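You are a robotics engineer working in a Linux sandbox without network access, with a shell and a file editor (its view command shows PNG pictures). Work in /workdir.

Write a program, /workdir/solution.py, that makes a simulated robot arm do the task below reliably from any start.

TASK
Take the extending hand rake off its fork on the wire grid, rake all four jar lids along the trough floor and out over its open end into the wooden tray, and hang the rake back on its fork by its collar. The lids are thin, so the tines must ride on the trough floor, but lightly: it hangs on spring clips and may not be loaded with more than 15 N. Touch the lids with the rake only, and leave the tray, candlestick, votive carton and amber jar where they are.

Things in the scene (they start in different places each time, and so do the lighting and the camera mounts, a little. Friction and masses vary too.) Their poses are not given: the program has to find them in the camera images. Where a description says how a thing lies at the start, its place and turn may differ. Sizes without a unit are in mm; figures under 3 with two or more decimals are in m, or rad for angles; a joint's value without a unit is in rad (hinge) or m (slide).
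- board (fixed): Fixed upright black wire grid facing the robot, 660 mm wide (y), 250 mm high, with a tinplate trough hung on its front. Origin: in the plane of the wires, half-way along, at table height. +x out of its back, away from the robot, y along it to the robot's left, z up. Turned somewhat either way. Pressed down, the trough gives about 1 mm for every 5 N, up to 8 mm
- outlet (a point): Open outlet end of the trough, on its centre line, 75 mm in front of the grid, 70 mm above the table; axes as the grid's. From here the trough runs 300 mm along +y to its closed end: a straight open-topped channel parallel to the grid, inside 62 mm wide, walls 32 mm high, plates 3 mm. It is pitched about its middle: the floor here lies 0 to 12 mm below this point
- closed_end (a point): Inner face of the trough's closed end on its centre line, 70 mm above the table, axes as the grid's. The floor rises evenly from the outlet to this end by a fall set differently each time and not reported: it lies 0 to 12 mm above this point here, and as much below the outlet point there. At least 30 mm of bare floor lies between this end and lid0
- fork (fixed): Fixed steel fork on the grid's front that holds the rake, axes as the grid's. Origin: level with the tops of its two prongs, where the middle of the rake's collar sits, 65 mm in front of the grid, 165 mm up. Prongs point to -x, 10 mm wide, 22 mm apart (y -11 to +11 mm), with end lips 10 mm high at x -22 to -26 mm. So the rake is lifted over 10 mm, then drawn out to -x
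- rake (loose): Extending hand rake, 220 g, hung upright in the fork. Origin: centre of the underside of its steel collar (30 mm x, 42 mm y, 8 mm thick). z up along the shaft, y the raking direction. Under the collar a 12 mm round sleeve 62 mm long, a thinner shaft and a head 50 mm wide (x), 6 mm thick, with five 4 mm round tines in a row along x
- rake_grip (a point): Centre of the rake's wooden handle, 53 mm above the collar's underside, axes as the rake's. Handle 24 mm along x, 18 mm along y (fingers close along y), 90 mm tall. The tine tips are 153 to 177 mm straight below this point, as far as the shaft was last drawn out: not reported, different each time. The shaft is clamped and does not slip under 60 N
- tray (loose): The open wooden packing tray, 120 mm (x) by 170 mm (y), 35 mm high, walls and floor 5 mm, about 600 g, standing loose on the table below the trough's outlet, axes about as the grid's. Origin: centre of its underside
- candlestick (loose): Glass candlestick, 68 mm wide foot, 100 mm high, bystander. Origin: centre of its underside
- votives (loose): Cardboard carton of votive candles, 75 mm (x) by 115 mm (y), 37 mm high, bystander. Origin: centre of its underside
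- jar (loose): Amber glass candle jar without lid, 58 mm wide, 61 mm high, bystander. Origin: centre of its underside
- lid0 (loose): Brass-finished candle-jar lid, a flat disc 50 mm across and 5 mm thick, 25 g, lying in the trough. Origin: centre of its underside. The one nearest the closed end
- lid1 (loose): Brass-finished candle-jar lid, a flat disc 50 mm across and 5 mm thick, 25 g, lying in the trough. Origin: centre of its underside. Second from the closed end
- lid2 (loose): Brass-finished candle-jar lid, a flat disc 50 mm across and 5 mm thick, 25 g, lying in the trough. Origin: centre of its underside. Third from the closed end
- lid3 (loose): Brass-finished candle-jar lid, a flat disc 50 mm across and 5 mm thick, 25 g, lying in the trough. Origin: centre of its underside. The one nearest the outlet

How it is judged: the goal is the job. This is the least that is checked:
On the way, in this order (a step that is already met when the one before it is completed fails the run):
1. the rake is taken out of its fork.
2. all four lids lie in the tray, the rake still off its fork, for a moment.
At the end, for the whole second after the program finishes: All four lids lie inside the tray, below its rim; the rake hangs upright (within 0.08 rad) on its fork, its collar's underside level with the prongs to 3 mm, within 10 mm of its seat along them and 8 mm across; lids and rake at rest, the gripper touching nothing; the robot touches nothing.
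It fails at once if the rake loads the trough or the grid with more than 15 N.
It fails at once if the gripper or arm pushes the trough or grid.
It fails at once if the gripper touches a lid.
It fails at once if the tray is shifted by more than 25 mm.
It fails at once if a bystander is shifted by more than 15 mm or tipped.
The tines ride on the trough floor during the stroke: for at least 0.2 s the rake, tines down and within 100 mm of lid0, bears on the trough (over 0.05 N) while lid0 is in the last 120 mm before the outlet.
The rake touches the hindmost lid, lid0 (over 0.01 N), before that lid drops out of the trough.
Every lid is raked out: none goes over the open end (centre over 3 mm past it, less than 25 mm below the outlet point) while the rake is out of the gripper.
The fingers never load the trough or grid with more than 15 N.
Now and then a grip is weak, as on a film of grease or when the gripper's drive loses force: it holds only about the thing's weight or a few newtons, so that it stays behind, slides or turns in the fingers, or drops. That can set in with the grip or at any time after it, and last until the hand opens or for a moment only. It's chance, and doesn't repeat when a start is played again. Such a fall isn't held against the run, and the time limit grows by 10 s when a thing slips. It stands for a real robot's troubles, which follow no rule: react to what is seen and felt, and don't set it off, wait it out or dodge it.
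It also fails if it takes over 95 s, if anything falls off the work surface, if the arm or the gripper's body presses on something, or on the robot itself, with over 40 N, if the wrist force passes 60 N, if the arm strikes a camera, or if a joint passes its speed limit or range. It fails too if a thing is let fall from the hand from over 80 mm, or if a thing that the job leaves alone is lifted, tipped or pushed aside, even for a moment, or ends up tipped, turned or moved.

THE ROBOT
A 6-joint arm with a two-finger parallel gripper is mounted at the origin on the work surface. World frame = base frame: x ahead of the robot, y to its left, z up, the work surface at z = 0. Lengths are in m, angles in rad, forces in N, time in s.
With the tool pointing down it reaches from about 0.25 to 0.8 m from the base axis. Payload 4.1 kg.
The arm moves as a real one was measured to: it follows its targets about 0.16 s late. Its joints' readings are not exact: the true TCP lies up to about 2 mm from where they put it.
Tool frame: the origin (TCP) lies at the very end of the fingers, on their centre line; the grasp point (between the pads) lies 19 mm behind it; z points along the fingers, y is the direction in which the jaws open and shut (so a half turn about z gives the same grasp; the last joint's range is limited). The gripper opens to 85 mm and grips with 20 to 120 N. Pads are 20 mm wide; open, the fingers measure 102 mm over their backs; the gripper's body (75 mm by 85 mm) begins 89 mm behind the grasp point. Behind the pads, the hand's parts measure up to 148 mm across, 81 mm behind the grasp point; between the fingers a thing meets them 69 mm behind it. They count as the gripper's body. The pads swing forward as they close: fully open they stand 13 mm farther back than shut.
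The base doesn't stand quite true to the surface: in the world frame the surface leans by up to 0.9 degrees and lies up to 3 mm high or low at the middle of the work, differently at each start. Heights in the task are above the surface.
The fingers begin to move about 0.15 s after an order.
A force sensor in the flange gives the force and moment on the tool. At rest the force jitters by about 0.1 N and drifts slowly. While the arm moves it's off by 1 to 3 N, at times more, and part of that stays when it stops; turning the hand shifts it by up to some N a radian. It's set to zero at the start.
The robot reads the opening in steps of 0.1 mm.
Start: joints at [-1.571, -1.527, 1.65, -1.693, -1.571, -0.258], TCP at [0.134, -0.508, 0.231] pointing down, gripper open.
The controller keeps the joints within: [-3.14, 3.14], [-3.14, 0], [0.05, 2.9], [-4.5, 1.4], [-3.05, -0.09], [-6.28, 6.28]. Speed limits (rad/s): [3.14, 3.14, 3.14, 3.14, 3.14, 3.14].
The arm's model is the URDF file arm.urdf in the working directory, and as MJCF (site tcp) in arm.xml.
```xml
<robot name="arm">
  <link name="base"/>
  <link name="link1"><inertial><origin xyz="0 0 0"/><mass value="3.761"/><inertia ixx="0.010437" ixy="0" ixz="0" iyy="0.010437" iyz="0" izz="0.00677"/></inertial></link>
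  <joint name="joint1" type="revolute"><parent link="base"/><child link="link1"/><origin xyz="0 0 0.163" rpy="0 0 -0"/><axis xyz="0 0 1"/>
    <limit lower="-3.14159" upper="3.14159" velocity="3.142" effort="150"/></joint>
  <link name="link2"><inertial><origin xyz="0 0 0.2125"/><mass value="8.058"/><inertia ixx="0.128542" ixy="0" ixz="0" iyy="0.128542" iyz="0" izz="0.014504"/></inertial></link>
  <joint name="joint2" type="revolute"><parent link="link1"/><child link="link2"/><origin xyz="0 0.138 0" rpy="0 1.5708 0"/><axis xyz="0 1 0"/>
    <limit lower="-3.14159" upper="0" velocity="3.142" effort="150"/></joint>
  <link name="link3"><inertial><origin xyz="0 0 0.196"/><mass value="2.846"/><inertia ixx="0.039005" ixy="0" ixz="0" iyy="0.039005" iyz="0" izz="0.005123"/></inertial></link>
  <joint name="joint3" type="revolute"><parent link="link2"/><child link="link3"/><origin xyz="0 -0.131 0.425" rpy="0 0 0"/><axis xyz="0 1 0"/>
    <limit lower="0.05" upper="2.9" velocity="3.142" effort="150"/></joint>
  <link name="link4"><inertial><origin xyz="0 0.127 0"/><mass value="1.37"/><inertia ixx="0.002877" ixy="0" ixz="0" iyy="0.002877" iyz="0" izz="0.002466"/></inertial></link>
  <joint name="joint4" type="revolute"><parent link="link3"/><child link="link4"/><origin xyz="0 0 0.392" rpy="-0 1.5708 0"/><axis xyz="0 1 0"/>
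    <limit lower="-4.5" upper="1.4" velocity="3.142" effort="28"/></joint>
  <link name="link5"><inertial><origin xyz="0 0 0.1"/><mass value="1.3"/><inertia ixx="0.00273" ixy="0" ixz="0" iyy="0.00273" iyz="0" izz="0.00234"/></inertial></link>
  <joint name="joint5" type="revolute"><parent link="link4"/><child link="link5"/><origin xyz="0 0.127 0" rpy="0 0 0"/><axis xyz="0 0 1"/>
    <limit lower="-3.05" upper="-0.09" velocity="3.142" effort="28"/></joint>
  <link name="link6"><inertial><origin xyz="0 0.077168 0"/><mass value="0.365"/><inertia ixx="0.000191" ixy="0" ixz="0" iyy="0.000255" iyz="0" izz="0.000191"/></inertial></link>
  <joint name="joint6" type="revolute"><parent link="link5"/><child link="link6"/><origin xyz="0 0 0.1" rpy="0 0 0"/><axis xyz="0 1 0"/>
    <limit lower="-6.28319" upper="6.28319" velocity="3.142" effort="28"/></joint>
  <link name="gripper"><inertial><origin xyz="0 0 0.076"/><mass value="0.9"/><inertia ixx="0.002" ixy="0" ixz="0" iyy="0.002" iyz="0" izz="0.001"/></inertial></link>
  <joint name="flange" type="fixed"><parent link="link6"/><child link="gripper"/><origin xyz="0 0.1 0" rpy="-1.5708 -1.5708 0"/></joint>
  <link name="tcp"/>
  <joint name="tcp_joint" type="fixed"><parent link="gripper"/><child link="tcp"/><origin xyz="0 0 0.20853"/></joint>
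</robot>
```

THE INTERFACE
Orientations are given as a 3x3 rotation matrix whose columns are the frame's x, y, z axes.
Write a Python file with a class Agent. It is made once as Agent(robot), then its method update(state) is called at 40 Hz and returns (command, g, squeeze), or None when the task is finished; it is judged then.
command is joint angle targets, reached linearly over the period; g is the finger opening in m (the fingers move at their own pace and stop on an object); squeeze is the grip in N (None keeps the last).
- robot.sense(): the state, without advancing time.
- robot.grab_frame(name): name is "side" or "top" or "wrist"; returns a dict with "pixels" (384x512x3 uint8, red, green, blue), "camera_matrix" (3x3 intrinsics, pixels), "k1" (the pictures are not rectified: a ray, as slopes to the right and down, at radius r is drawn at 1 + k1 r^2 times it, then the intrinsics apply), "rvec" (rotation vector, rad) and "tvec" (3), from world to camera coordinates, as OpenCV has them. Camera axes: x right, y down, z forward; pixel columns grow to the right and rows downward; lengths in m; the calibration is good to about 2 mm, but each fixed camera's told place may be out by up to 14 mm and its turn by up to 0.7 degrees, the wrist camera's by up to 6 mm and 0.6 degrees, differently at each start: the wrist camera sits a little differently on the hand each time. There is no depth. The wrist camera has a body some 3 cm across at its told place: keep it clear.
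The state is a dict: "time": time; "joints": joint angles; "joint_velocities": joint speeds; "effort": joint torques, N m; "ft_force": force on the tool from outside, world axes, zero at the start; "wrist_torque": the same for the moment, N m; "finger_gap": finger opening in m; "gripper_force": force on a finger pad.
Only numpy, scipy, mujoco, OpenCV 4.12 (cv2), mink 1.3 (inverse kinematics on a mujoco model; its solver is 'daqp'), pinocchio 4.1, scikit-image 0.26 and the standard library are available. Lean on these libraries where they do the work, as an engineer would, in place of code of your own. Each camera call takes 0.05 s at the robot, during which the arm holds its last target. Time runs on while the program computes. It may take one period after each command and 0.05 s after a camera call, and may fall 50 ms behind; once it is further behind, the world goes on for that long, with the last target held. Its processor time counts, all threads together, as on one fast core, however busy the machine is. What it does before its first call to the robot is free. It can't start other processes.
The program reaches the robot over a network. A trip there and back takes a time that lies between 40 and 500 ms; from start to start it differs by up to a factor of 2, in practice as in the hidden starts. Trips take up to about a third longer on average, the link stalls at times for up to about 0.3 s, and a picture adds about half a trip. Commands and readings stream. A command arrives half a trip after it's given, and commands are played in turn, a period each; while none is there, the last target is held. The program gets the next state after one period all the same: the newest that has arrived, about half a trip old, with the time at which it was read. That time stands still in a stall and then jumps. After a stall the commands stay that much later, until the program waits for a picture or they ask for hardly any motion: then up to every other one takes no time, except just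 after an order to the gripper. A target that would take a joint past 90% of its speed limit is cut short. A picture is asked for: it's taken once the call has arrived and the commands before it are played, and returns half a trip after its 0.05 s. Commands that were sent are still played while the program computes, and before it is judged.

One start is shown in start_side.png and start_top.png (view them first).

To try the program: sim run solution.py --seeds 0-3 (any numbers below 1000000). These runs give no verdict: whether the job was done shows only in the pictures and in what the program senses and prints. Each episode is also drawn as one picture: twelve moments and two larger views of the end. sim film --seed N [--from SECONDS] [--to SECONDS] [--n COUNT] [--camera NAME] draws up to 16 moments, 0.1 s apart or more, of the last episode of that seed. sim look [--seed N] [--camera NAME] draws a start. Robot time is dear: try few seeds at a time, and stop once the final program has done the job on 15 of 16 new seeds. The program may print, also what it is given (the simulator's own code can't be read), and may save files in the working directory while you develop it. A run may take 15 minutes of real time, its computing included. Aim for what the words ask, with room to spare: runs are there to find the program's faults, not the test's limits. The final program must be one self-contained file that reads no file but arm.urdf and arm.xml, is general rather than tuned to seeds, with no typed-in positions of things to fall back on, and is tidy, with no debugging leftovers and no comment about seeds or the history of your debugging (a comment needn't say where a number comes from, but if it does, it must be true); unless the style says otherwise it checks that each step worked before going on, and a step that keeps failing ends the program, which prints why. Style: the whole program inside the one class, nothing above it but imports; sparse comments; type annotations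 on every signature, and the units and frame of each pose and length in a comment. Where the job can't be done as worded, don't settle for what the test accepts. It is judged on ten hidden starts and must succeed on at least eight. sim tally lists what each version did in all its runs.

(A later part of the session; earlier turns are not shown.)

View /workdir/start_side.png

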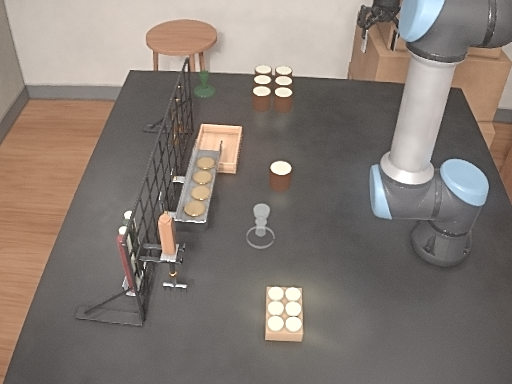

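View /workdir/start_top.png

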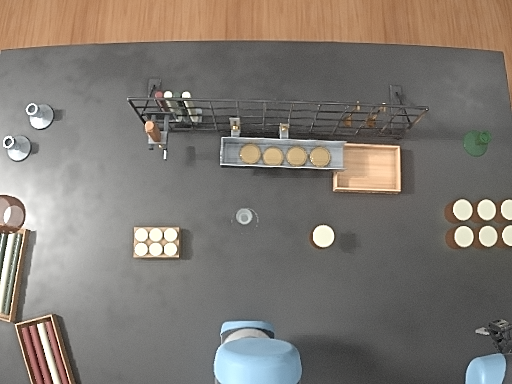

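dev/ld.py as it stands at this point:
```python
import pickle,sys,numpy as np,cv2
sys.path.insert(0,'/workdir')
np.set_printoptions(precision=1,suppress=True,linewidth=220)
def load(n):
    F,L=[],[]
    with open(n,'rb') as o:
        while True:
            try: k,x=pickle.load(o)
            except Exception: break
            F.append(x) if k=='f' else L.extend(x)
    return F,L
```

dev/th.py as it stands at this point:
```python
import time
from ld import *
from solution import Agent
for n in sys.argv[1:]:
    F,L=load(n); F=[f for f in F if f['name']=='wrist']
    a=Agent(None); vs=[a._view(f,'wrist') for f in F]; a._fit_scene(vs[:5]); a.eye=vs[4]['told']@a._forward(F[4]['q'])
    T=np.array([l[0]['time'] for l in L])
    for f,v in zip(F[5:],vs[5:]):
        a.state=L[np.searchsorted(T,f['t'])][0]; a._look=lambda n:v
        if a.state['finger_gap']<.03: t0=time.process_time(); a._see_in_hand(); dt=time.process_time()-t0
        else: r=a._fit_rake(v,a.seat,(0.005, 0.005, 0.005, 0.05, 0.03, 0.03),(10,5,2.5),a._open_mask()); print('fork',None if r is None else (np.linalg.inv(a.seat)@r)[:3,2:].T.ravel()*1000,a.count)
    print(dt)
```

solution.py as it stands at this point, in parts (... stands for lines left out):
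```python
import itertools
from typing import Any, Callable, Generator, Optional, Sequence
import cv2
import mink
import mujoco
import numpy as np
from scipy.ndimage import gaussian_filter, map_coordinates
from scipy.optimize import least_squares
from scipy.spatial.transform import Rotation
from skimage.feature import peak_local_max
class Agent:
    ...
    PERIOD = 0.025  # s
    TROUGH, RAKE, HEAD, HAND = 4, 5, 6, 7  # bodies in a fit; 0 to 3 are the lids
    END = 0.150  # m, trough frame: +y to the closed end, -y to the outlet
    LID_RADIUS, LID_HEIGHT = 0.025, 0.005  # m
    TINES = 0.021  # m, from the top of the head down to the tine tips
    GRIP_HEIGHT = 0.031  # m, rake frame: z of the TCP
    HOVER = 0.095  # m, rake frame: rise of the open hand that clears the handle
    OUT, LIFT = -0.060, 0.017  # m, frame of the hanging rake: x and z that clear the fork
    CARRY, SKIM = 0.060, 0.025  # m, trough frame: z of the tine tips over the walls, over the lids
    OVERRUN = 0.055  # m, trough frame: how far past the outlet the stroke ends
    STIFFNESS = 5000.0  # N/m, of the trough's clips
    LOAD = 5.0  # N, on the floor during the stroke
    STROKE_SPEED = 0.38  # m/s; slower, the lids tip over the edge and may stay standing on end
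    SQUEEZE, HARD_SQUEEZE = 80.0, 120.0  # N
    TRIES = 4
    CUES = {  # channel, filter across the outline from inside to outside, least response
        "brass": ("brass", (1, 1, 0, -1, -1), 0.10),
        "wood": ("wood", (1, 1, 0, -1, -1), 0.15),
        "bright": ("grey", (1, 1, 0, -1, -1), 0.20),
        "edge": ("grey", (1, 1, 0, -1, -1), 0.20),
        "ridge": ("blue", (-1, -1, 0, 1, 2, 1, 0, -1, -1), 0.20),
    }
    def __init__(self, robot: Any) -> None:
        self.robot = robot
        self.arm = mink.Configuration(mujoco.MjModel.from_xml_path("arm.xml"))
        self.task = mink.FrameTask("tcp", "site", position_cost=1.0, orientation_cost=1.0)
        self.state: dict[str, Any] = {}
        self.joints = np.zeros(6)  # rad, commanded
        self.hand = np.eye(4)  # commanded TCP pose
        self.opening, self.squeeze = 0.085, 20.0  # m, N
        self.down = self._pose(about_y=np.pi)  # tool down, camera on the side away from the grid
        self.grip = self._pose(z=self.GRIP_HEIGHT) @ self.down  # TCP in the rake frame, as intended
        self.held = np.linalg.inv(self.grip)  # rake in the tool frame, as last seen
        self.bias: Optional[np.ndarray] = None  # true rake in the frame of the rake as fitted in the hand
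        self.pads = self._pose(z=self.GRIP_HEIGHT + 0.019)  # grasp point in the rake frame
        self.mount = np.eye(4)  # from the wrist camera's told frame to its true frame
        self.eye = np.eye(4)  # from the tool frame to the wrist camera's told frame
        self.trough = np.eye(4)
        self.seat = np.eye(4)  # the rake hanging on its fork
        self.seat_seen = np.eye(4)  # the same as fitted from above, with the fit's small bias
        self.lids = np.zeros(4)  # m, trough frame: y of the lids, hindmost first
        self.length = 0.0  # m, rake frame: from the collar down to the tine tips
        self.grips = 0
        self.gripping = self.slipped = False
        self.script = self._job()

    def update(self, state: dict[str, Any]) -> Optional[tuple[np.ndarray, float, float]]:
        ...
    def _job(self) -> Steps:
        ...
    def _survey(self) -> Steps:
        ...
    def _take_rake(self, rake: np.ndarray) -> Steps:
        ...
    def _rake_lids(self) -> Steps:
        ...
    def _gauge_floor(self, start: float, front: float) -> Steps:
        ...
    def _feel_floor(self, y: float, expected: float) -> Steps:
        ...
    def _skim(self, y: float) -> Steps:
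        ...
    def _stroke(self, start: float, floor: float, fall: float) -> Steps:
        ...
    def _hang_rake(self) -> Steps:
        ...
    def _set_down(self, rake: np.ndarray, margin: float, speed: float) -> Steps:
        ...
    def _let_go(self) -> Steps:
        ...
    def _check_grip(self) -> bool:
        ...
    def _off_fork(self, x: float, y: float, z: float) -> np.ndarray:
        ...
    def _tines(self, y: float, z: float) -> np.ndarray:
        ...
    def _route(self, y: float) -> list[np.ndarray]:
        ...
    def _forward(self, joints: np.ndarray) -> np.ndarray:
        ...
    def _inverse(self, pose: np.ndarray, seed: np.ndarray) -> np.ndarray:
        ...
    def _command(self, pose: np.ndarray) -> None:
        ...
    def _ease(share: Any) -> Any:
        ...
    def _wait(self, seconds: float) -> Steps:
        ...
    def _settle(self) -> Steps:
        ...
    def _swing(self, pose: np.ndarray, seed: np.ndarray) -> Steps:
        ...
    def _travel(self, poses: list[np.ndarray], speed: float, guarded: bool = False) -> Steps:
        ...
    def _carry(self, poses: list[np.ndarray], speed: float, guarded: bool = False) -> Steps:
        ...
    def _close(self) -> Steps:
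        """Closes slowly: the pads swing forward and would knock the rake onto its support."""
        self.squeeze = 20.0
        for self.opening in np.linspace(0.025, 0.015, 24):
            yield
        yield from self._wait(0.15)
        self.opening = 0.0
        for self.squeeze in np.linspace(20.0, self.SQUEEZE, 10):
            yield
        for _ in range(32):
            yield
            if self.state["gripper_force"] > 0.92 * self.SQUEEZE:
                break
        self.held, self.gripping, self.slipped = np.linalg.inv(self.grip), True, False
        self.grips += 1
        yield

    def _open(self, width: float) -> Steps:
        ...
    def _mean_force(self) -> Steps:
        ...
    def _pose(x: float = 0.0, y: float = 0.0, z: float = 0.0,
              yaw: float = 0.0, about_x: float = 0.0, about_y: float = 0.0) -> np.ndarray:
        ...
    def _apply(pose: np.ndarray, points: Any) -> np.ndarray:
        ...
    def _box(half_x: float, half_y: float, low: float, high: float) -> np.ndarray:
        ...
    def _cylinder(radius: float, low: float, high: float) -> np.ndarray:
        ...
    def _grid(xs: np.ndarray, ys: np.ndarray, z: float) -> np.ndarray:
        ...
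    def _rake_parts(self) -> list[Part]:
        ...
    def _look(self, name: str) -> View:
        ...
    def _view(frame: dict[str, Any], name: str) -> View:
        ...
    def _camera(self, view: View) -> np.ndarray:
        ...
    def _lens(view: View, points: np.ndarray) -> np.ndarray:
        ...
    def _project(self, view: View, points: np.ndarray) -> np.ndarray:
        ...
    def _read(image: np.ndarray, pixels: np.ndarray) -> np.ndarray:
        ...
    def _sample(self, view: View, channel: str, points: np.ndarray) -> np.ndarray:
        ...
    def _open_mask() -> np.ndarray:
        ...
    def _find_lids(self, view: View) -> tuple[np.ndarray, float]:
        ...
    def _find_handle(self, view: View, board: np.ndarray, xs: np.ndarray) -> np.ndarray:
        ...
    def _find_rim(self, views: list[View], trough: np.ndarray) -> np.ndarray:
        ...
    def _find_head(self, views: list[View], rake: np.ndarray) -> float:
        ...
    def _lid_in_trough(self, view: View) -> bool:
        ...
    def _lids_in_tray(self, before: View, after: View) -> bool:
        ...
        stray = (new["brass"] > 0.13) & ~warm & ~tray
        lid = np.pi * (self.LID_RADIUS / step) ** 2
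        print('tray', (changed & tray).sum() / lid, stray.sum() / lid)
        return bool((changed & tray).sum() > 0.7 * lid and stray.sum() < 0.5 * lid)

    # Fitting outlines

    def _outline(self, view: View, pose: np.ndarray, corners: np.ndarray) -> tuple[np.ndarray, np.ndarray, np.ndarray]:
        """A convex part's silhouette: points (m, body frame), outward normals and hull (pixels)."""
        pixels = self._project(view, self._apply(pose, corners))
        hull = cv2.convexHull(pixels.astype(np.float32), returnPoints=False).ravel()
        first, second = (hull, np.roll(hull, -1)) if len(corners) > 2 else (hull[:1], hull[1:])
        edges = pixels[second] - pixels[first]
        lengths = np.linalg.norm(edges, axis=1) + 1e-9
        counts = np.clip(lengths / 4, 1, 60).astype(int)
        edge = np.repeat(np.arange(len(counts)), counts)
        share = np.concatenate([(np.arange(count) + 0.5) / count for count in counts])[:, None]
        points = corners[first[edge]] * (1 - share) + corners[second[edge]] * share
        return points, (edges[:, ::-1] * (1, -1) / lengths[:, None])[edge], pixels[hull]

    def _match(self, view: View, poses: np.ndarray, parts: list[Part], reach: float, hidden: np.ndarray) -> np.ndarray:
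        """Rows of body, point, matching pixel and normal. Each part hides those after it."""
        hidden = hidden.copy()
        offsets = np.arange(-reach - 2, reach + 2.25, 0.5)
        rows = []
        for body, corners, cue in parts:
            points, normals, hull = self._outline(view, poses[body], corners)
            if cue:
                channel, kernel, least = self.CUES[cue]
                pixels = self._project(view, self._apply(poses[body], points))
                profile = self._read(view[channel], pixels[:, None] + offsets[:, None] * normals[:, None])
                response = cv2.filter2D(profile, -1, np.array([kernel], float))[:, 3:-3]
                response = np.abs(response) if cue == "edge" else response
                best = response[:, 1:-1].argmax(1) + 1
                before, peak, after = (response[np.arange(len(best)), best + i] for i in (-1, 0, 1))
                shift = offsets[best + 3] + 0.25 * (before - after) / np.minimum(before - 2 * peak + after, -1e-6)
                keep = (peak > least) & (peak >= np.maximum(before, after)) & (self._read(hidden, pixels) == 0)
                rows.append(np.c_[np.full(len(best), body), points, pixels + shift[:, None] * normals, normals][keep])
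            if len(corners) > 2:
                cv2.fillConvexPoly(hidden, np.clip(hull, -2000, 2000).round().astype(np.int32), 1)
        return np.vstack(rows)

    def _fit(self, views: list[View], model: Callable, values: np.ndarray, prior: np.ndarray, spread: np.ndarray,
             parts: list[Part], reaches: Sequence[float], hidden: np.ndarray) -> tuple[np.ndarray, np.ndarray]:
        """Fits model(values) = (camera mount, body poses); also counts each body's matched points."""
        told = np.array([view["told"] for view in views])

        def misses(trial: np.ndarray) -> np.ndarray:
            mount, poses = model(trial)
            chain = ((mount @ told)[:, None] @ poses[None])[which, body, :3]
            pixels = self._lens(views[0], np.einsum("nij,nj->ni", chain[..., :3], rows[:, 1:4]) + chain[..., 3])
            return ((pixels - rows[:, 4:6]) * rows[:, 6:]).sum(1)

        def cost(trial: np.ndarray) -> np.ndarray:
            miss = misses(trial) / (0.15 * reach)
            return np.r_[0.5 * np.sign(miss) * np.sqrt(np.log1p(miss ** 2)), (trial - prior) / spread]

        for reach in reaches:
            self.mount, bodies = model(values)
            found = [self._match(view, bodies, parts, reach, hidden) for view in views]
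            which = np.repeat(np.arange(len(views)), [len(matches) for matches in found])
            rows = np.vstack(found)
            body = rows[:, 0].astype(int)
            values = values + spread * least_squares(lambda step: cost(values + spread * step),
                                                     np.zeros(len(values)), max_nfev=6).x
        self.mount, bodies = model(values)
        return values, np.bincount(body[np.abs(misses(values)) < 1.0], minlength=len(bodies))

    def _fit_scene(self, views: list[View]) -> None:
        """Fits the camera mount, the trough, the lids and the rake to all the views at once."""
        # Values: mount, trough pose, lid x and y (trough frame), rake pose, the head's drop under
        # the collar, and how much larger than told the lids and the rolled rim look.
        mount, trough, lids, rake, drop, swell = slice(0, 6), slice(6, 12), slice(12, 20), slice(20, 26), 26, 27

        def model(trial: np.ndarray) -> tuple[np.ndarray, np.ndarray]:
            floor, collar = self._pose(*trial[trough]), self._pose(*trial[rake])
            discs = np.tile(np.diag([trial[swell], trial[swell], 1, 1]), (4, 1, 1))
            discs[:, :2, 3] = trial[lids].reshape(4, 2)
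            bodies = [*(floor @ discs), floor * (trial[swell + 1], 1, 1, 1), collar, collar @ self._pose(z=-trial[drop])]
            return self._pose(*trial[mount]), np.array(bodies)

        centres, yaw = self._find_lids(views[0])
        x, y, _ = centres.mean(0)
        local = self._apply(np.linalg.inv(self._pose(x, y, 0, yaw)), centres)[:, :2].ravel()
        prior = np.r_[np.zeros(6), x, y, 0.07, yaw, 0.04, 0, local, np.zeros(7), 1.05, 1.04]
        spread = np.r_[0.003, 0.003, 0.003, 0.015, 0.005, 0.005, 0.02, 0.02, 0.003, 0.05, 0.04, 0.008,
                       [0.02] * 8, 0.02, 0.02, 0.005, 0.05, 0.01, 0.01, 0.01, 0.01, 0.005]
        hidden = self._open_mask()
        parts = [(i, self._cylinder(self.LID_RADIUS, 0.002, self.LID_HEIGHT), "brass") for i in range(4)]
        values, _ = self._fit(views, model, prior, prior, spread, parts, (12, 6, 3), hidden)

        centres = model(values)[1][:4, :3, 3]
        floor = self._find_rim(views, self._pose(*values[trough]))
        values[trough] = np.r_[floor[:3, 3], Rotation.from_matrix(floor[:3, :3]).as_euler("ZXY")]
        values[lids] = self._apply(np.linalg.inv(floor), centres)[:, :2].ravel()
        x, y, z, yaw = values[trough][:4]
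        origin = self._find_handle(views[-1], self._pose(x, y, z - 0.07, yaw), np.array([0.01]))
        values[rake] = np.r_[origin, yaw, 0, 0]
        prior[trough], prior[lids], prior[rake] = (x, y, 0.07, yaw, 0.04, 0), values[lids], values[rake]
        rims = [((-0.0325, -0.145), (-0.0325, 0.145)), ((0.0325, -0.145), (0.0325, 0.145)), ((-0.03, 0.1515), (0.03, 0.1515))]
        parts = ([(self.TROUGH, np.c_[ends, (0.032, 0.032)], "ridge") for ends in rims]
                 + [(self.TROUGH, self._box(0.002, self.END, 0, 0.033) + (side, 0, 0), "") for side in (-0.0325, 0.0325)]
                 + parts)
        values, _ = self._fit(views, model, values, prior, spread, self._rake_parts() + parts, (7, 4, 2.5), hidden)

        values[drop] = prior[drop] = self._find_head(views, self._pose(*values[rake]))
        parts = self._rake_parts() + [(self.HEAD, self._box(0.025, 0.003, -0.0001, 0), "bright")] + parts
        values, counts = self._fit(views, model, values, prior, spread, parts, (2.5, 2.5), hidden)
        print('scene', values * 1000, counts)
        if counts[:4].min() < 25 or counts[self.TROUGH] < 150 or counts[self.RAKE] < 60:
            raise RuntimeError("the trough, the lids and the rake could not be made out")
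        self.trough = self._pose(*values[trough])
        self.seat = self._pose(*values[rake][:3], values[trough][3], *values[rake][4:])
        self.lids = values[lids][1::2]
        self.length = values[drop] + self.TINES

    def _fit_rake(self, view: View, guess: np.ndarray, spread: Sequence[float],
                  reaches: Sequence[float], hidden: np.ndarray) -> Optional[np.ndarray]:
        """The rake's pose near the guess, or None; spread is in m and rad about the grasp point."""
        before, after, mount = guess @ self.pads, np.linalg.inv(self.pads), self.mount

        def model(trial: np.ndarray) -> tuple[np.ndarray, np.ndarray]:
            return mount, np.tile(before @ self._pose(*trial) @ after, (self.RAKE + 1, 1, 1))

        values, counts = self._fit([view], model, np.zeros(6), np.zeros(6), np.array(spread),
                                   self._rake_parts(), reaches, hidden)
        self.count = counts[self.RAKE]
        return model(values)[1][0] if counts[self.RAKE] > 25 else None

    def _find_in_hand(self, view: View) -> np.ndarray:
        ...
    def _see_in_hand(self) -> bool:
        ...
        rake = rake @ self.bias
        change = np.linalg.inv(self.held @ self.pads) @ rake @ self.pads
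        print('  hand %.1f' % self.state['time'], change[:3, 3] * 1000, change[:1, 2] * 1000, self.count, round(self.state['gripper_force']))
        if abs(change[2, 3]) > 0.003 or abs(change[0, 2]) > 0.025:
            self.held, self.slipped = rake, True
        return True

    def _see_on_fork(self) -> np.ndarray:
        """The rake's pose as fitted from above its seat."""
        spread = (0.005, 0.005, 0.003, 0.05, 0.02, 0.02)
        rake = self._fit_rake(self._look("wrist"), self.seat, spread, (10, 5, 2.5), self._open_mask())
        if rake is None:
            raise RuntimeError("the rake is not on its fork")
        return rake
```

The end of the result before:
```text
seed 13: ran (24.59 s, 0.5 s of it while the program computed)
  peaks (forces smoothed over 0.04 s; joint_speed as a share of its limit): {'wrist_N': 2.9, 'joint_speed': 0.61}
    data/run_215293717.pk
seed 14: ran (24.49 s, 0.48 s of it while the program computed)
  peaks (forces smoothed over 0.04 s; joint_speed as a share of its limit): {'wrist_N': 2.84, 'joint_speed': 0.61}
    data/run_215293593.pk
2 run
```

```bash
cd /workdir; python3 - <<'E'
s=open('solution.py').read()
def R(a,b):
    global s
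    assert a in s,a
    s=s.replace(a,b)
i=s.index("    def _match("); j=s.index("    def _fit(")
s=s[:i]+'''    def _snap(self, view: View, cue: str, pixels: np.ndarray, normals: np.ndarray, reach: float) -> tuple[np.ndarray, np.ndarray]:
        """How far along each normal the cue is strongest (pixels), and whether it is clear there."""
        channel, kernel, least = self.CUES[cue]
        offsets = np.arange(-reach - 2, reach + 2.25, 0.5)
        profile = self._read(view[channel], pixels[:, None] + offsets[:, None] * normals[:, None])
        response = cv2.filter2D(profile, -1, np.array([kernel], float))[:, 3:-3]
        response = np.abs(response) if cue == "edge" else response
        best = response[:, 1:-1].argmax(1) + 1
        before, peak, after = (response[np.arange(len(best)), best + i] for i in (-1, 0, 1))
        shift = offsets[best + 3] + 0.25 * (before - after) / np.minimum(before - 2 * peak + after, -1e-6)
        return shift, (peak > least) & (peak >= np.maximum(before, after))

    def _match(self, view: View, poses: np.ndarray, parts: list[Part], reach: float) -> np.ndarray:
        """Rows of body, point, matching pixel and normal. Each part hides those after it."""
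        hidden = self._open_mask()
        rows = []
        for body, corners, cue in parts:
            points, normals, hull = self._outline(view, poses[body], corners)
            if cue:
                pixels = self._project(view, self._apply(poses[body], points))
                shift, clear = self._snap(view, cue, pixels, normals, reach)
                keep = clear & (self._read(hidden, pixels) == 0)
                rows.append(np.c_[np.full(len(shift), body), points, pixels + shift[:, None] * normals, normals][keep])
            if len(corners) > 2:
                cv2.fillConvexPoly(hidden, np.clip(hull, -2000, 2000).round().astype(np.int32), 1)
        return np.vstack(rows)

'''+s[j:]
R("reaches: Sequence[float], hidden: np.ndarray) -> tuple","reaches: Sequence[float]) -> tuple")
R("parts, reach, hidden) for view","parts, reach) for view")
R("        hidden = self._open_mask()\n        parts = [(i","        parts = [(i")
s=s.replace("), hidden)\n",  "))\n")
i=s.index("    def _fit_rake(")
s=s[:i]+'''    def _see_on_fork(self) -> np.ndarray:
        """The rake's pose as fitted from above its seat."""
        mount = self.mount

        def model(trial: np.ndarray) -> tuple[np.ndarray, np.ndarray]:
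            return mount, np.tile(self.seat @ self._pose(*trial), (self.RAKE + 1, 1, 1))

        spread = np.array([0.005, 0.005, 0.002, 0.05, 0.02, 0.02])
        values, counts = self._fit([self._look("wrist")], model, np.zeros(6), np.zeros(6), spread, self._rake_parts(), (10, 5, 2.5))
        self.count = counts[self.RAKE]
        if counts[self.RAKE] < 20:
            raise RuntimeError("the rake is not on its fork")
        return model(values)[1][self.RAKE]

    # The rake in the hand

    def _learn_marks(self, view: View) -> None:
        """Notes where the rake's edges show in the first grip, as (point, normal, pixel offset)."""
        head = self.TINES - self.length
        lines = [((-0.012, -0.007, 0.097), (-0.012, 0.007, 0.097)), ((-0.012, -0.007, 0.008), (-0.012, 0.007, 0.008)),
                 ((-0.015, -0.020, 0.008), (-0.015, 0.020, 0.008)), ((-0.015, -0.020, 0.0), (-0.015, 0.020, 0.0)),
                 ((-0.025, -0.003, head), (-0.025, 0.003, head))]
        for side in (-1, 1):
            lines += [((-0.015, side * 0.021, 0.008), (0.002, side * 0.021, 0.008)),
                      ((-0.025, side * 0.003, head), (-0.010, side * 0.003, head))]
        shapes = [*np.array(lines), self._cylinder(0.0094, 0.102, 0.102), self._cylinder(0.0076, -0.057, -0.057)[10:23]]
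        points, normals = (np.vstack(column) for column in zip(*(self._outline(view, self.held, shape, 2.0)[:2] for shape in shapes)))
        pixels = self._project(view, self._apply(self.held, points))
        shift, clear = self._snap(view, "edge", pixels, normals, 2.5)
        self.marks = points[clear], normals[clear], (shift[:, None] * normals)[clear]

    def _mark_pixels(self, view: View, slips: np.ndarray) -> np.ndarray:
        """The marks' pixels for rows of slips: x, z (m, rake frame) and turn about the pads (rad)."""
        points, _, offsets = self.marks
        x, y, z = (points - self.pads[:3, 3]).T
        x, z, turn = x + slips[..., :1], z + slips[..., 1:2], slips[..., 2:]
        moved = np.stack(np.broadcast_arrays(x * np.cos(turn) + z * np.sin(turn), y, z * np.cos(turn) - x * np.sin(turn)), -1)
        return self._project(view, self._apply(np.linalg.inv(self.grip) @ self.pads, moved)) + offsets

    def _track(self, view: View, slip: np.ndarray) -> tuple[np.ndarray, float]:
        """Refines a slip; also returns the share of the marks that then lie on an edge."""
        normals, guess, spread = self.marks[1], slip, np.array([0.001, 0.003, 0.02])

        def misses(trial: np.ndarray) -> np.ndarray:
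            return (((self._mark_pixels(view, trial) - pixels) * normals).sum(1) - shift)[clear]

        for reach in (3.0, 2.0, 2.0):
            pixels = self._mark_pixels(view, slip)
            shift, clear = self._snap(view, "edge", pixels, normals, reach)
            slip = least_squares(lambda trial: np.r_[misses(trial), 0.5 * (trial - guess) / spread], slip,
                                 x_scale=spread, loss="cauchy", f_scale=0.5, max_nfev=8).x
        return slip, (np.abs(misses(slip)) < 0.7).sum() / len(normals)

    def _search(self, view: View) -> np.ndarray:
        """The few slips, out of all that are possible, that put the marks on the strongest edges."""
        slips = np.stack(np.meshgrid(np.linspace(-0.004, 0.004, 3), np.arange(-0.06, 0.016, 0.0015),
                                     np.linspace(-0.4, 0.4, 41), indexing="ij"), -1)
        pixels, normals = self._mark_pixels(view, slips), self.marks[1]
        grey = gaussian_filter(view["grey"], 0.8)
        step = self._read(grey, pixels + 1.5 * normals) - self._read(grey, pixels - 1.5 * normals)
        score = np.minimum(np.abs(step), 0.3).mean(-1)
        return slips[tuple(peak_local_max(score, num_peaks=6, exclude_border=False).T)]

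    def _see_in_hand(self) -> bool:
        """Whether the rake is in the hand; notes where, if it has moved."""
        view = {**self._look("wrist"), "told": self.eye}
        if not 0.012 < self.state["finger_gap"] < 0.03:
            return False
        if not self.marks:
            self._learn_marks(view)
        slip, share = self._track(view, self.slip)
        first=share
        if share < 0.5:
            other, better = max((self._track(view, guess) for guess in self._search(view)), key=lambda fit: fit[1])
            if better > share + 0.08:
                slip, share = other, better
        print('  hand %.1f' % self.state['time'], slip * 1000, '%.2f %.2f' % (first, share), round(self.state['gripper_force']))
        if share < 0.25:
            return False
        if np.any(np.abs(slip - self.slip) > (0.002, 0.0025, 0.02)):
            turned = self.pads @ self._pose(about_y=slip[2]) @ self._pose(x=slip[0], z=slip[1]) @ np.linalg.inv(self.pads)
            self.held, self.slip, self.slipped = np.linalg.inv(self.grip) @ turned, slip, True
        return True
'''
R("corners: np.ndarray) -> tuple[np.ndarray, np.ndarray, np.ndarray]:","corners: np.ndarray,\n                 spacing: float = 4.0) -> tuple[np.ndarray, np.ndarray, np.ndarray]:")
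R("lengths / 4,","lengths / spacing,")
R("        self.bias: Optional[np.ndarray] = None  # true rake in the frame of the rake as fitted in the hand\n","        self.slip = np.zeros(3)  # the same as x, z (m, rake frame) and turn (rad) from the intended grip\n        self.marks: tuple[np.ndarray, ...] = ()\n")
R("self.held, self.gripping, self.slipped = np.linalg.inv(self.grip), True, False","self.held, self.slip = np.linalg.inv(self.grip), np.zeros(3)\n        self.gripping, self.slipped = True, False")
open('solution.py','w').write(s)
E
cat > dev/th.py <<'E'
from ld import *
from solution import Agent
import io,contextlib,time
for n in sys.argv[1:]:
    F,L=load(n); F=[f for f in F if f['name']=='wrist']
    a=Agent(None); vs=[a._view(f,'wrist') for f in F]
    with contextlib.redirect_stdout(io.StringIO()): a._fit_scene(vs[:5])
    a.eye=vs[4]['told']@a._forward(F[4]['q']); T=np.array([l[0]['time'] for l in L]); print(n); out=[]; dt=0
    for f,v in zip(F[5:],vs[5:]):
        a.state=L[min(len(L)-1,np.searchsorted(T,f['t']))][0]; a._look=lambda n:v
        if a.state['finger_gap']<.03:
            o=io.StringIO(); t0=time.process_time()
            with contextlib.redirect_stdout(o): a._see_in_hand()
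            dt=max(dt,time.process_time()-t0); out.append(o.getvalue()[7:-4])
        else: r=a._see_on_fork(); print('   fork',(np.linalg.inv(a.seat)@r)[:3,2:].T.ravel()[[0,1,3,4,5]]*1000,a.count)
    print('  ',' | '.join(out),len(a.marks[0]),round(dt,2))
E
python3 dev/th.py data/run_215293717.pk data/run_215293593.pk data/run_215198326.pk data/run_215198189.pk data/run_214048886.pk data/run_214846607.pk data/run_214892085.pk data/run_214718386.pk
```

```text
data/run_215293717.pk
   fork [ 2.7  5.3  0.2 -0.4 -1.1] 54
   12.4 [-0.   0.  -0.1] 0.94 0.94 | 13.3 [-0.2  0.6 -2.3] 0.80 0.8 | 14.0 [-0.5 -0.4 -3.2] 0.75 0.7 | 14.8 [ 0.1 -2.3 17.1] 0.66 0.6 | 15.4 [-2.9 -2.9 -0.3] 0.45 0.7 | 16.3 [-0.1  8.3 -1.7] 0.39 0.7 | 17.3 [  0.3  -0.4 -40.4] 0.43 0.6 | 18.4 [-0.1 -4.4 98. ] 0.28 0.7 | 19.6 [  -0.2  -14.4 -204.9] 0.21 0.5 | 20.7 [  0.4 -20.4   0.6] 0.18 0.7 | 21.8 [  1.8 -34.4  48.1] 0.39 0.7 | 23.0 [ -0.5 -49.3  -6.5] 0.39 0.6 154 0.4
data/run_215293593.pk
   fork [ 7.2  6.3 -0.4  0.1 -0.1] 50
   12.2 [ 0.  -0.   0.1] 0.94 0.94 | 13.1 [ 0.2  0.1 -1.7] 0.52 0.5 | 13.8 [-0.1 -1.2 -3.7] 0.51 0.5 | 14.6 [-0.  -4.8 -1.7] 0.39 0.6 | 15.3 [-2.9 -2.8 -2.3] 0.62 0.6 | 16.3 [ 0.   8.3 -1.1] 0.27 0.5 | 17.3 [  0.    0.1 -42. ] 0.37 0.5 | 18.4 [-0.  -4.5 97.2] 0.28 0.6 | 19.7 [  -4.1   11.4 -232.4] 0.21 0.3 | 20.9 [  0.3 -20.7  -0.5] 0.11 0.6 | 21.9 [  1.8 -34.9  47.7] 0.24 0.6 | 23.0 [  0.  -51.1  -0.3] 0.25 0.6 188 0.42
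data/run_215198326.pk
   fork [  4.7 -10.2   0.2  -0.3  -1.4] 55
   12.6 [-0.  0. -0.] 0.93 0.93 | 13.9 [ 0.2 -0.5  1.1] 0.83 0.83 | 16.3 [ 0.2 -0.4  0.3] 0.74 0.74 | 17.8 [ 0.2 -0.4  0.3] 0.75 0.75 | 20.6 [ 0.3 -0.7  2.2] 0.73 0.73 | 23.0 [-0.  -0.4 -3.4] 0.60 0.60 | 23.0 [ 0.  -0.4 -2.4] 0.62 0.62 | 23.0 [ 0.5 -1.3  2.6] 0.62 0.62 | 24.4 [ 0.4 -1.1  2.3] 0.67 0.67 | 25.2 [ 0.1 -0.7 -1.8] 0.60 0.60  | 29.1 [ 0.1 -1.2 -5.4] 0.59 0.59  | 31.6 [-3.6 -1.2  0.6] 0.37 0.64 | 32.8 [-2.8 -3.6  4.6] 0.63 0.63 | 33.2 [-2.7 -3.8  5.4] 0.67 0.67 | 38.0 [-2.3 -4.6  7.4] 0.62 0.62 | 39.1 [-2.5 -4.1  5.7] 0.62 0.62 | 39.6 [-2.5 -4.2  6.2] 0.66 0.66 | 44.4 [-2.3 -4.8  7.9] 0.68 0.68 | 45.6 [-2.7 -3.8  5.2] 0.61 0.61 | 46.0 [-2.6 -4.   5.5] 0.65 0.65 | 50.8 [-2.6 -4.3  5.2] 0.61 0.61 151 0.21
data/run_215198189.pk
   fork [ 5.3  5.2 -0.3  0.1  0. ] 50
   12.4 [-0.  0.  0.] 0.95 0.95 | 13.8 [ 0.   0.1 -2.1] 0.79 0.79 | 16.5 [ 0.  -0.  -1.7] 0.57 0.57 | 18.0 [-0.2  0.3 -1.3] 0.59 0.59 | 21.4 [-0.2  0.2  0.1] 0.60 0.60 | 23.6 [-0.2  0.3 -3.1] 0.54 0.54 | 23.6 [-0.3  0.5 -3.7] 0.56 0.56 | 23.6 [-0.2  0.3 -3.3] 0.58 0.58 | 25.0 [-0.3  0.5 -2.7] 0.57 0.57 | 28.9 [-0.5  1.  -3.1] 0.55 0.55 | 31.2 [ 0.3 -1.7  0.2] 0.60 0.60 | 32.1 [ 0.3 -1.8  0.4] 0.58 0.58 | 32.6 [ 0.4 -2.   0.3] 0.59 0.59 | 35.1 [ 0.3 -1.5 -0.3] 0.63 0.63 | 37.2 [ 0.  -1.4  0.1] 0.59 0.59 | 38.5 [ 0.4 -2.3  2.5] 0.55 0.55 | 39.0 [ 0.4 -2.2  2.1] 0.56 0.56 | 43.8 [ 0.3 -1.8  2. ] 0.52 0.52 | 45.0 [ 0.5 -2.4  2.6] 0.55 0.55 | 45.4 [ 0.3 -2.   1.9] 0.55 0.55 | 50.2 [ 0.5 -2.5  3.2] 0.55 0.55 185 0.05
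data/run_214048886.pk
   fork [ 4.5 -7.9  0.8 -0.4 -2.5] 92
   fork [ 6.8  1.3 -0.2 -1.  -2. ] 64
   12.2 [-0.   0.1 -0.2] 0.95 0.95 | 13.3 [ 0.1 -0.2 -0.4] 0.86 0.86 | 16.6 [ 0.4 -0.7 -0.6] 0.73 0.73 | 18.1 [ 0.5 -0.7 -0.8] 0.68 0.68 | 31.3 [ 0.3 -0.9  5.9] 0.51 0.51 | 32.6 [ 0.5 -1.1  6.1] 0.62 0.62 | 36.8 [-0.1 -0.1  5.4] 0.66 0.66 161 0.05
data/run_214846607.pk
   fork [ 0.7  6.5 -0.  -0.2 -1. ] 53
   fork [ 2.5  7.1  0.3 -0.7 -0.5] 55
   12.9 [ 0.  -0.   0.1] 0.97 0.97 | 14.3 [ 0.1 -0.2 -0.2] 0.84 0.84 | 17.5 [ 0.2 -0.1 -3. ] 0.71 0.71 | 19.2 [ 0.3 -0.3 -1.9] 0.72 0.72 | 21.8 [ 0.3 -0.3 -0.9] 0.66 0.66 | 23.9 [ 0.9 -3.9  1.7] 0.69 0.69 | 23.9 [ 0.7 -3.5 -0.1] 0.72 0.72 | 25.2 [ 0.6 -3.1  0.8] 0.74 0.74 | 27.0 [ 0.7 -3.5  1.8] 0.75 0.75 | 30.2 [ -0.   -1.8 -12.9] 0.49 0.49 | 30.2 [-1.7  5.2 -7.6] 0.44 0.55 | 32.7 [-1.2  3.1 -3.5] 0.54 0.54 | 34.1 [-2.1  6.2 -5.5] 0.49 0.49 | 36.0 [-1.7  4.5 -5.2] 0.51 0.51 164 0.24
data/run_214892085.pk
   fork [ 5.   5.2 -0.3 -0.4 -1.2] 46
   fork [ 4.8  7.  -0.3 -1.5 -1.3] 45
   12.4 [ 0.  -0.   0.1] 0.96 0.96 | 13.8 [-0.   0.1 -2. ] 0.78 0.78 | 17.2 [ 0.1 -0.1 -0.3] 0.62 0.62 | 18.9 [-0.4  0.8 -4.9] 0.68 0.68 | 21.4 [-0.2  0.4 -1.8] 0.65 0.65 | 23.5 [-0.   0.3 -3.9] 0.62 0.62 | 23.5 [ 0.   0.1 -3.1] 0.61 0.61 | 24.8 [ 0.2 -0.3 -0.5] 0.68 0.68 | 27.4 [ 0.1 -0.2  0. ] 0.70 0.70 | 30.6 [ 0.  -0.1 -4. ] 0.43 0.43 | 30.6 [ 0.  -0.2 -4.9] 0.44 0.44 | 33.2 [-0.4  1.  -7.6] 0.59 0.59 | 34.7 [-0.3  0.7 -6.5] 0.58 0.58 | 36.6 [-0.2  0.4 -5.7] 0.62 0.62 162 0.23
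data/run_214718386.pk
   fork [ 0.4  7.7 -0.2 -1.6 -0.5] 50
   12.4 [ 0. -0.  0.] 0.98 0.98 | 13.7 [ 0.3 -0.5  0.1] 0.83 0.83 | 16.9 [ 0.3 -0.6 -0.6] 0.66 0.66 | 18.5 [ 0.4 -0.7  0.5] 0.76 0.76 | 21.1 [ 0.1 -0.1 -0.4] 0.78 0.78 | 23.2 [ 0.3 -0.6 -0.1] 0.79 0.79 | 23.2 [ 0.4 -0.7  0.4] 0.80 0.80 | 24.5 [ 0.4 -0.6  0.8] 0.76 0.76 | 27.0 [ 0.1 -0.2  0.2] 0.75 0.75 | 30.3 [ 0.6 -0.5 -5.6] 0.55 0.55 | 30.3 [ 0.6 -0.7 -4.8] 0.55 0.55 | 32.8 [ 0.4 -0.3 -5.8] 0.48 0.48 | 34.1 [ 1.  -1.4 -2.1] 0.55 0.55 | 35.9 [ 0.3 -0.3 -2.4] 0.65 0.65 161 0.31
```

```bash
cd /workdir; python3 - <<'E'
s=open('solution.py').read()
def R(a,b):
    global s
    assert a in s,a
    s=s.replace(a,b)
R('''        """The marks' pixels for rows of slips: x, z (m, rake frame) and turn about the pads (rad)."""''','''        """The marks' pixels for slips: x, z (m, rake frame), turn about the pads and lean along y (rad)."""''')
R("x, z, turn = x + slips[..., :1], z + slips[..., 1:2], slips[..., 2:]","x, y, z, turn = x + slips[..., :1], y + z * slips[..., 3:], z + slips[..., 1:2], slips[..., 2:3]")
R("np.array([0.001, 0.003, 0.02])","np.array([0.0005, 0.003, 0.02, 0.01])")
R('''np.meshgrid(np.linspace(-0.004, 0.004, 3), np.arange(-0.06, 0.016, 0.0015),
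                                     np.linspace(-0.4, 0.4, 41), indexing="ij"), -1)''','''np.meshgrid(np.linspace(-0.003, 0.003, 3), np.arange(-0.06, 0.016, 0.0012),
                                     np.linspace(-0.36, 0.36, 49), 0.0, indexing="ij"), -1)[:, :, :, 0]''')
R("return slips[tuple(peak_local_max(score, num_peaks=6, exclude_border=False).T)]","return np.vstack([layer[tuple(peak_local_max(scores, num_peaks=4, exclude_border=False).T)] for layer, scores in zip(slips, score)])")
R('''        return slip, (np.abs(misses(slip)) < 0.7).sum() / len(normals)''','''        return slip, (np.abs(misses(slip)) < 0.7).sum() / len(normals) - 20 * abs(slip[0] - self.slip[0])''')
R("np.zeros(3)","np.zeros(4)")
R("np.abs(slip - self.slip) >","np.abs(slip - self.slip)[:3] >")
R("better > share + 0.08","better > share + 0.05")
open('solution.py','w').write(s)
E
python3 dev/th.py data/run_215293717.pk data/run_215293593.pk data/run_214846607.pk data/run_214892085.pk data/run_214718386.pk data/run_215198200.pk data/run_215198224.pk data/run_214896428.pk data/run_214846480.pk| grep -v fork
```

```text
data/run_215293717.pk
   12.4 [-0.   0.  -0.1  0. ] 0.94 0.94 | 13.3 [-0.2  0.6 -2.2 -0.6] 0.79 0.7 | 14.0 [-0.4 -0.5 -2.8 -0.2] 0.75 0.7 | 14.8 [ 0.1 -2.2 17.   0.4] 0.65 0.6 | 15.4 [-2.8 -3.1  0.4  0.5] 0.43 0.6 | 16.3 [-0.1  8.3 -1.4 -0.5] 0.31 0.6 | 17.3 [  0.3  -0.4 -40.4  -0.2] 0.43 0.6 | 18.4 [-0.1 -4.3 97.9  0.2] 0.27 0.7 | 19.6 [   0.4  -16.2 -200.4    1.2] 0.20 0.5 | 20.7 [  0.4 -20.3   0.3   0.5] 0.15 0.7 | 21.8 [  2.1 -34.9  50.4  -0.4] 0.26 0.7 | 23.0 [  2.6 -46.1  36.4   0.6] 0.33 0.6 154 0.54
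data/run_215293593.pk
   12.2 [-0.   0.   0.1 -0.1] 0.94 0.94 | 13.1 [-0.   0.5 -1.9  6.1] 0.64 0.6 | 13.8 [-0.3 -1.  -3.2  6.4] 0.62 0.6 | 14.6 [-1.1  0.   7.2  6.5] 0.55 0.5 | 15.3 [-1.9 -5.3  3.7  4.8] 0.36 0.6 | 16.3 [ 0.   8.3 -0.4  5.2] 0.18 0.5 | 17.3 [ -0.1   0.4 -41.9   5.8] 0.39 0.6 | 18.4 [-0.1 -4.3 97.8  4.3] 0.22 0.6 | 19.7 [  -0.2  -15.4 -205.4    4.4] 0.11 0.4 | 20.9 [  0.5 -21.2   0.7   3.5] 0.13 0.7 | 21.9 [  2.  -35.1  49.    3. ] 0.29 0.6 | 23.0 [  0.7 -52.9   2.6   3.4] 0.20 0.5 188 0.58
data/run_214846607.pk
   12.9 [ 0.  -0.   0.1 -0. ] 0.97 0.97 | 14.3 [ 0.1 -0.1 -0.3 -0.1] 0.84 0.84 | 17.5 [ 0.2 -0.1 -3.2  0.4] 0.70 0.70 | 19.2 [ 0.6 -1.  -0.8 -3.8] 0.75 0.75 | 21.8 [ 0.4 -0.6 -0.8 -4.7] 0.73 0.73 | 23.9 [ 0.7 -3.7  0.6 -4. ] 0.77 0.77 | 23.9 [ 0.8 -3.8  0.4 -3.9] 0.74 0.74 | 25.2 [ 0.7 -3.3  1.1 -4.1] 0.80 0.80 | 27.0 [ 0.7 -3.6  1.8 -3.8] 0.80 0.80 | 30.2 [ 0.5 -3.1 -9.4 -5.3] 0.54 0.54 | 30.2 [ 0.5 -3.2 -9.3 -5. ] 0.51 0.51 | 32.7 [  0.6  -3.6  -6.  -11.7] 0.70 0.70 | 34.1 [  0.5  -3.2  -5.9 -10.1] 0.74 0.74 | 36.0 [  0.7  -3.9  -5.2 -12. ] 0.74 0.74 164 0.05
data/run_214892085.pk
   12.4 [ 0.  -0.   0.1 -0.1] 0.96 0.96 | 13.8 [-0.1  0.3 -2.7 -1.2] 0.78 0.78 | 17.2 [-0.2  0.3 -3.  -2. ] 0.63 0.63 | 18.9 [-0.4  0.8 -4.9 -1.5] 0.65 0.65 | 21.4 [-0.2  0.5 -1.9 -2. ] 0.67 0.67 | 23.5 [-0.1  0.3 -4.2 -1.3] 0.62 0.62 | 23.5 [-0.2  0.4 -4.8 -1.6] 0.63 0.63 | 24.8 [ 0.1 -0.1 -1.7 -1. ] 0.70 0.70 | 27.4 [ 0.  -0.1 -0.6 -1.4] 0.71 0.71 | 30.6 [-0.2  0.2 -7.6 -9.9] 0.64 0.64 | 30.6 [-0.3  0.5 -8.6 -9.9] 0.62 0.62 | 33.2 [-0.3  0.7 -7.9 -8.2] 0.75 0.75 | 34.7 [-0.3  0.6 -7.7 -8.1] 0.69 0.69 | 36.6 [-0.1  0.3 -6.6 -8.1] 0.71 0.71 162 0.05
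data/run_214718386.pk
   12.4 [ 0. -0.  0.  0.] 0.98 0.98 | 13.7 [ 0.3 -0.4 -0.3 -0.4] 0.83 0.83 | 16.9 [ 0.3 -0.5 -0.9  0.1] 0.65 0.65 | 18.5 [ 0.3 -0.4 -0.5 -1.1] 0.75 0.75 | 21.1 [ 0.1 -0.  -1.1 -1.3] 0.79 0.79 | 23.2 [ 0.2 -0.4 -1.1 -1.1] 0.78 0.78 | 23.2 [ 0.3 -0.4 -0.7 -1. ] 0.79 0.79 | 24.5 [ 0.2 -0.4 -0.7 -0.8] 0.77 0.77 | 27.0 [ 0.   0.  -1.3 -0.8] 0.75 0.75 | 30.3 [ 0.5 -0.4 -5.6  0.6] 0.56 0.56 | 30.3 [ 0.7 -0.7 -4.3  0.6] 0.54 0.54 | 32.8 [ 0.4 -0.3 -6.7 -6.4] 0.60 0.60 | 34.1 [ 0.6 -0.7 -7.  -5.9] 0.67 0.67 | 35.9 [ 0.   0.1 -6.5 -6.2] 0.78 0.78 161 0.05
data/run_215198200.pk
   13.0 [-0.   0.  -0.  -0.1] 0.95 0.95 | 14.5 [-0.   0.1 -0.5 -0.7] 0.78 0.78 | 17.0 [ 0.   0.1 -1.5 -1.1] 0.73 0.73 | 18.6 [ 0.3 -0.4 -0.9 -1.3] 0.71 0.71 | 21.7 [-0.3  0.7 -1.5 -0.9] 0.71 0.71 | 23.9 [ 0.   0.  -1.3 -1.5] 0.74 0.74 | 23.9 [ 0.1 -0.  -1.3 -1.2] 0.74 0.74 | 23.9 [ 0.   0.  -1.7 -1.3] 0.74 0.74 | 25.4 [-0.   0.2 -1.6 -0.8] 0.76 0.76 | 29.6 [-0.   0.1 -1.  -0.7] 0.76 0.76 | 31.8 [ 0.1 -0.  -1.7 -1.2] 0.73 0.73 | 31.8 [ 0.1  0.  -1.6 -1.1] 0.75 0.75 | 33.2 [ 0.2 -0.2 -1.4 -1.2] 0.70 0.70 | 36.6 [-0.2  0.6 -1.4 -0.9] 0.73 0.73 | 39.1 [ 0.2 -0.2 -3.2 -7.1] 0.73 0.73 | 40.5 [ 0.3 -0.4 -2.4 -7. ] 0.78 0.78 | 40.5 [ 0.3 -0.3 -2.7 -7. ] 0.78 0.78 | 42.9 [ 0.4 -0.4 -3.4 -5.6] 0.77 0.77 | 44.9 [ 0.1  0.  -4.  -4.5] 0.72 0.72 | 46.2 [ 0.3 -0.3 -3.6 -4. ] 0.72 0.72 | 48.3 [ 0.1 -0.1 -2.9 -4.3] 0.73 0.73 | 49.3 [ 0.1 -0.2 -2.3 -3.9] 0.73 0.73 166 0.03
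data/run_215198224.pk
   12.4 [-0.   0.  -0.2  0. ] 0.96 0.96 | 13.8 [-0.   0.  -1.4 -0. ] 0.86 0.86 | 16.3 [ 0.3 -0.5  1.6 -0.6] 0.64 0.64 | 17.8 [ 0.5 -0.7  0.9 -1.2] 0.68 0.68 | 20.5 [ 0.1 -0.4  1.2 -1.3] 0.62 0.62 | 22.6 [ 0.2 -0.4 -0.9 -1.3] 0.69 0.69 | 22.6 [ 0.1 -0.3 -2.  -1.4] 0.70 0.70 | 22.6 [ 0.1 -0.3 -1.5 -1.5] 0.70 0.70 | 23.9 [ 0.4 -0.7  0.4 -0.7] 0.72 0.72 | 28.0 [ 0.2 -0.4  0.4 -1.5] 0.64 0.64 | 30.1 [ 0.3 -0.5  0.7 -0.9] 0.70 0.70 | 30.1 [ 0.2 -0.3 -0.7 -1.1] 0.72 0.72 | 31.4 [ 0.4 -0.6 -0.3 -1.4] 0.69 0.69 | 34.7 [ 0.  -0.2  0.2 -1.3] 0.62 0.62 | 37.2 [ 0.3 -0.9  7.9 -2.8] 0.60 0.60 | 38.5 [ 0.2 -0.9  7.7 -2.8] 0.74 0.74 | 38.5 [ 0.1 -0.7  5.8 -2.8] 0.74 0.74 | 40.8 [ 0.1 -0.6  6.6 -2.6] 0.66 0.66 | 42.8 [-0.  -0.4  6.9 -2. ] 0.81 0.81 | 44.1 [ 0.1 -0.6  8.4 -1.3] 0.78 0.78 | 46.1 [ 0.1 -0.6  7.3 -1.8] 0.77 0.77 | 47.1 [ 0.1 -0.6  7.8 -1.5] 0.82 0.82 169 0.05
data/run_214896428.pk
   12.5 [-0.  0. -0. -0.] 0.99 0.99 | 13.8 [ 0.1 -0.2 -1.  -0.7] 0.81 0.81 | 17.0 [ 0.2 -0.5  0.8 -1.2] 0.68 0.68 | 18.7 [ 0.1 -0.5 -0.1 -1.9] 0.70 0.70 | 21.1 [ 0.2 -0.6  3.  -2.2] 0.66 0.66 | 23.2 [ 0.1 -0.5  0.5 -1.5] 0.75 0.75 | 23.2 [ 0.1 -0.5  0.3 -1.6] 0.75 0.75 | 24.5 [ 0.2 -0.5 -0.3 -1.5] 0.69 0.69 | 26.9 [ 0.4 -0.8  2.8 -1.4] 0.75 0.75 | 30.2 [ 0.6 -1.3 -4.2 -7.2] 0.56 0.56 | 30.2 [ 0.7 -1.5 -3.5 -7.5] 0.57 0.57 | 32.7 [ 0.8 -1.9  1.1 -6.8] 0.70 0.70 | 34.1 [ 0.6 -1.6  0.1 -5.7] 0.59 0.59 | 35.9 [ 0.1 -0.4 -6.  -6. ] 0.78 0.78 163 0.05
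data/run_214846480.pk
   12.6 [-0.   0.  -0.2 -0.1] 0.91 0.91 | 13.9 [-0.2  0.5 -2.9 -0.1] 0.72 0.72 | 17.1 [-0.3  0.6 -5.1 -0.3] 0.57 0.57 | 18.8 [-0.  -0.2 -3.  -2. ] 0.55 0.55 | 21.3 [-0.1  0.1  0.2 -1. ] 0.52 0.52 | 23.5 [-0.4  0.8 -5.6 -0.8] 0.58 0.58 | 23.5 [-0.4  0.6 -5.9 -1.4] 0.61 0.61 | 24.8 [ 0.1 -0.9 -5.6 -0.7] 0.59 0.59 | 26.9 [-0.2  0.9  1.1  0.1] 0.53 0.53 | 30.2 [-0.6  0.4  3.9 -0.7] 0.50 0.50 | 30.2 [-0.5  0.4  4.1 -0.6] 0.53 0.53 | 32.6 [-0.4  0.2  5.9 -5.2] 0.65 0.65 | 34.0 [-0.2 -1.   6.9 -5.8] 0.53 0.53 | 35.8 [-0.5  0.2  5.5 -5.2] 0.67 0.67 175 0.51
```

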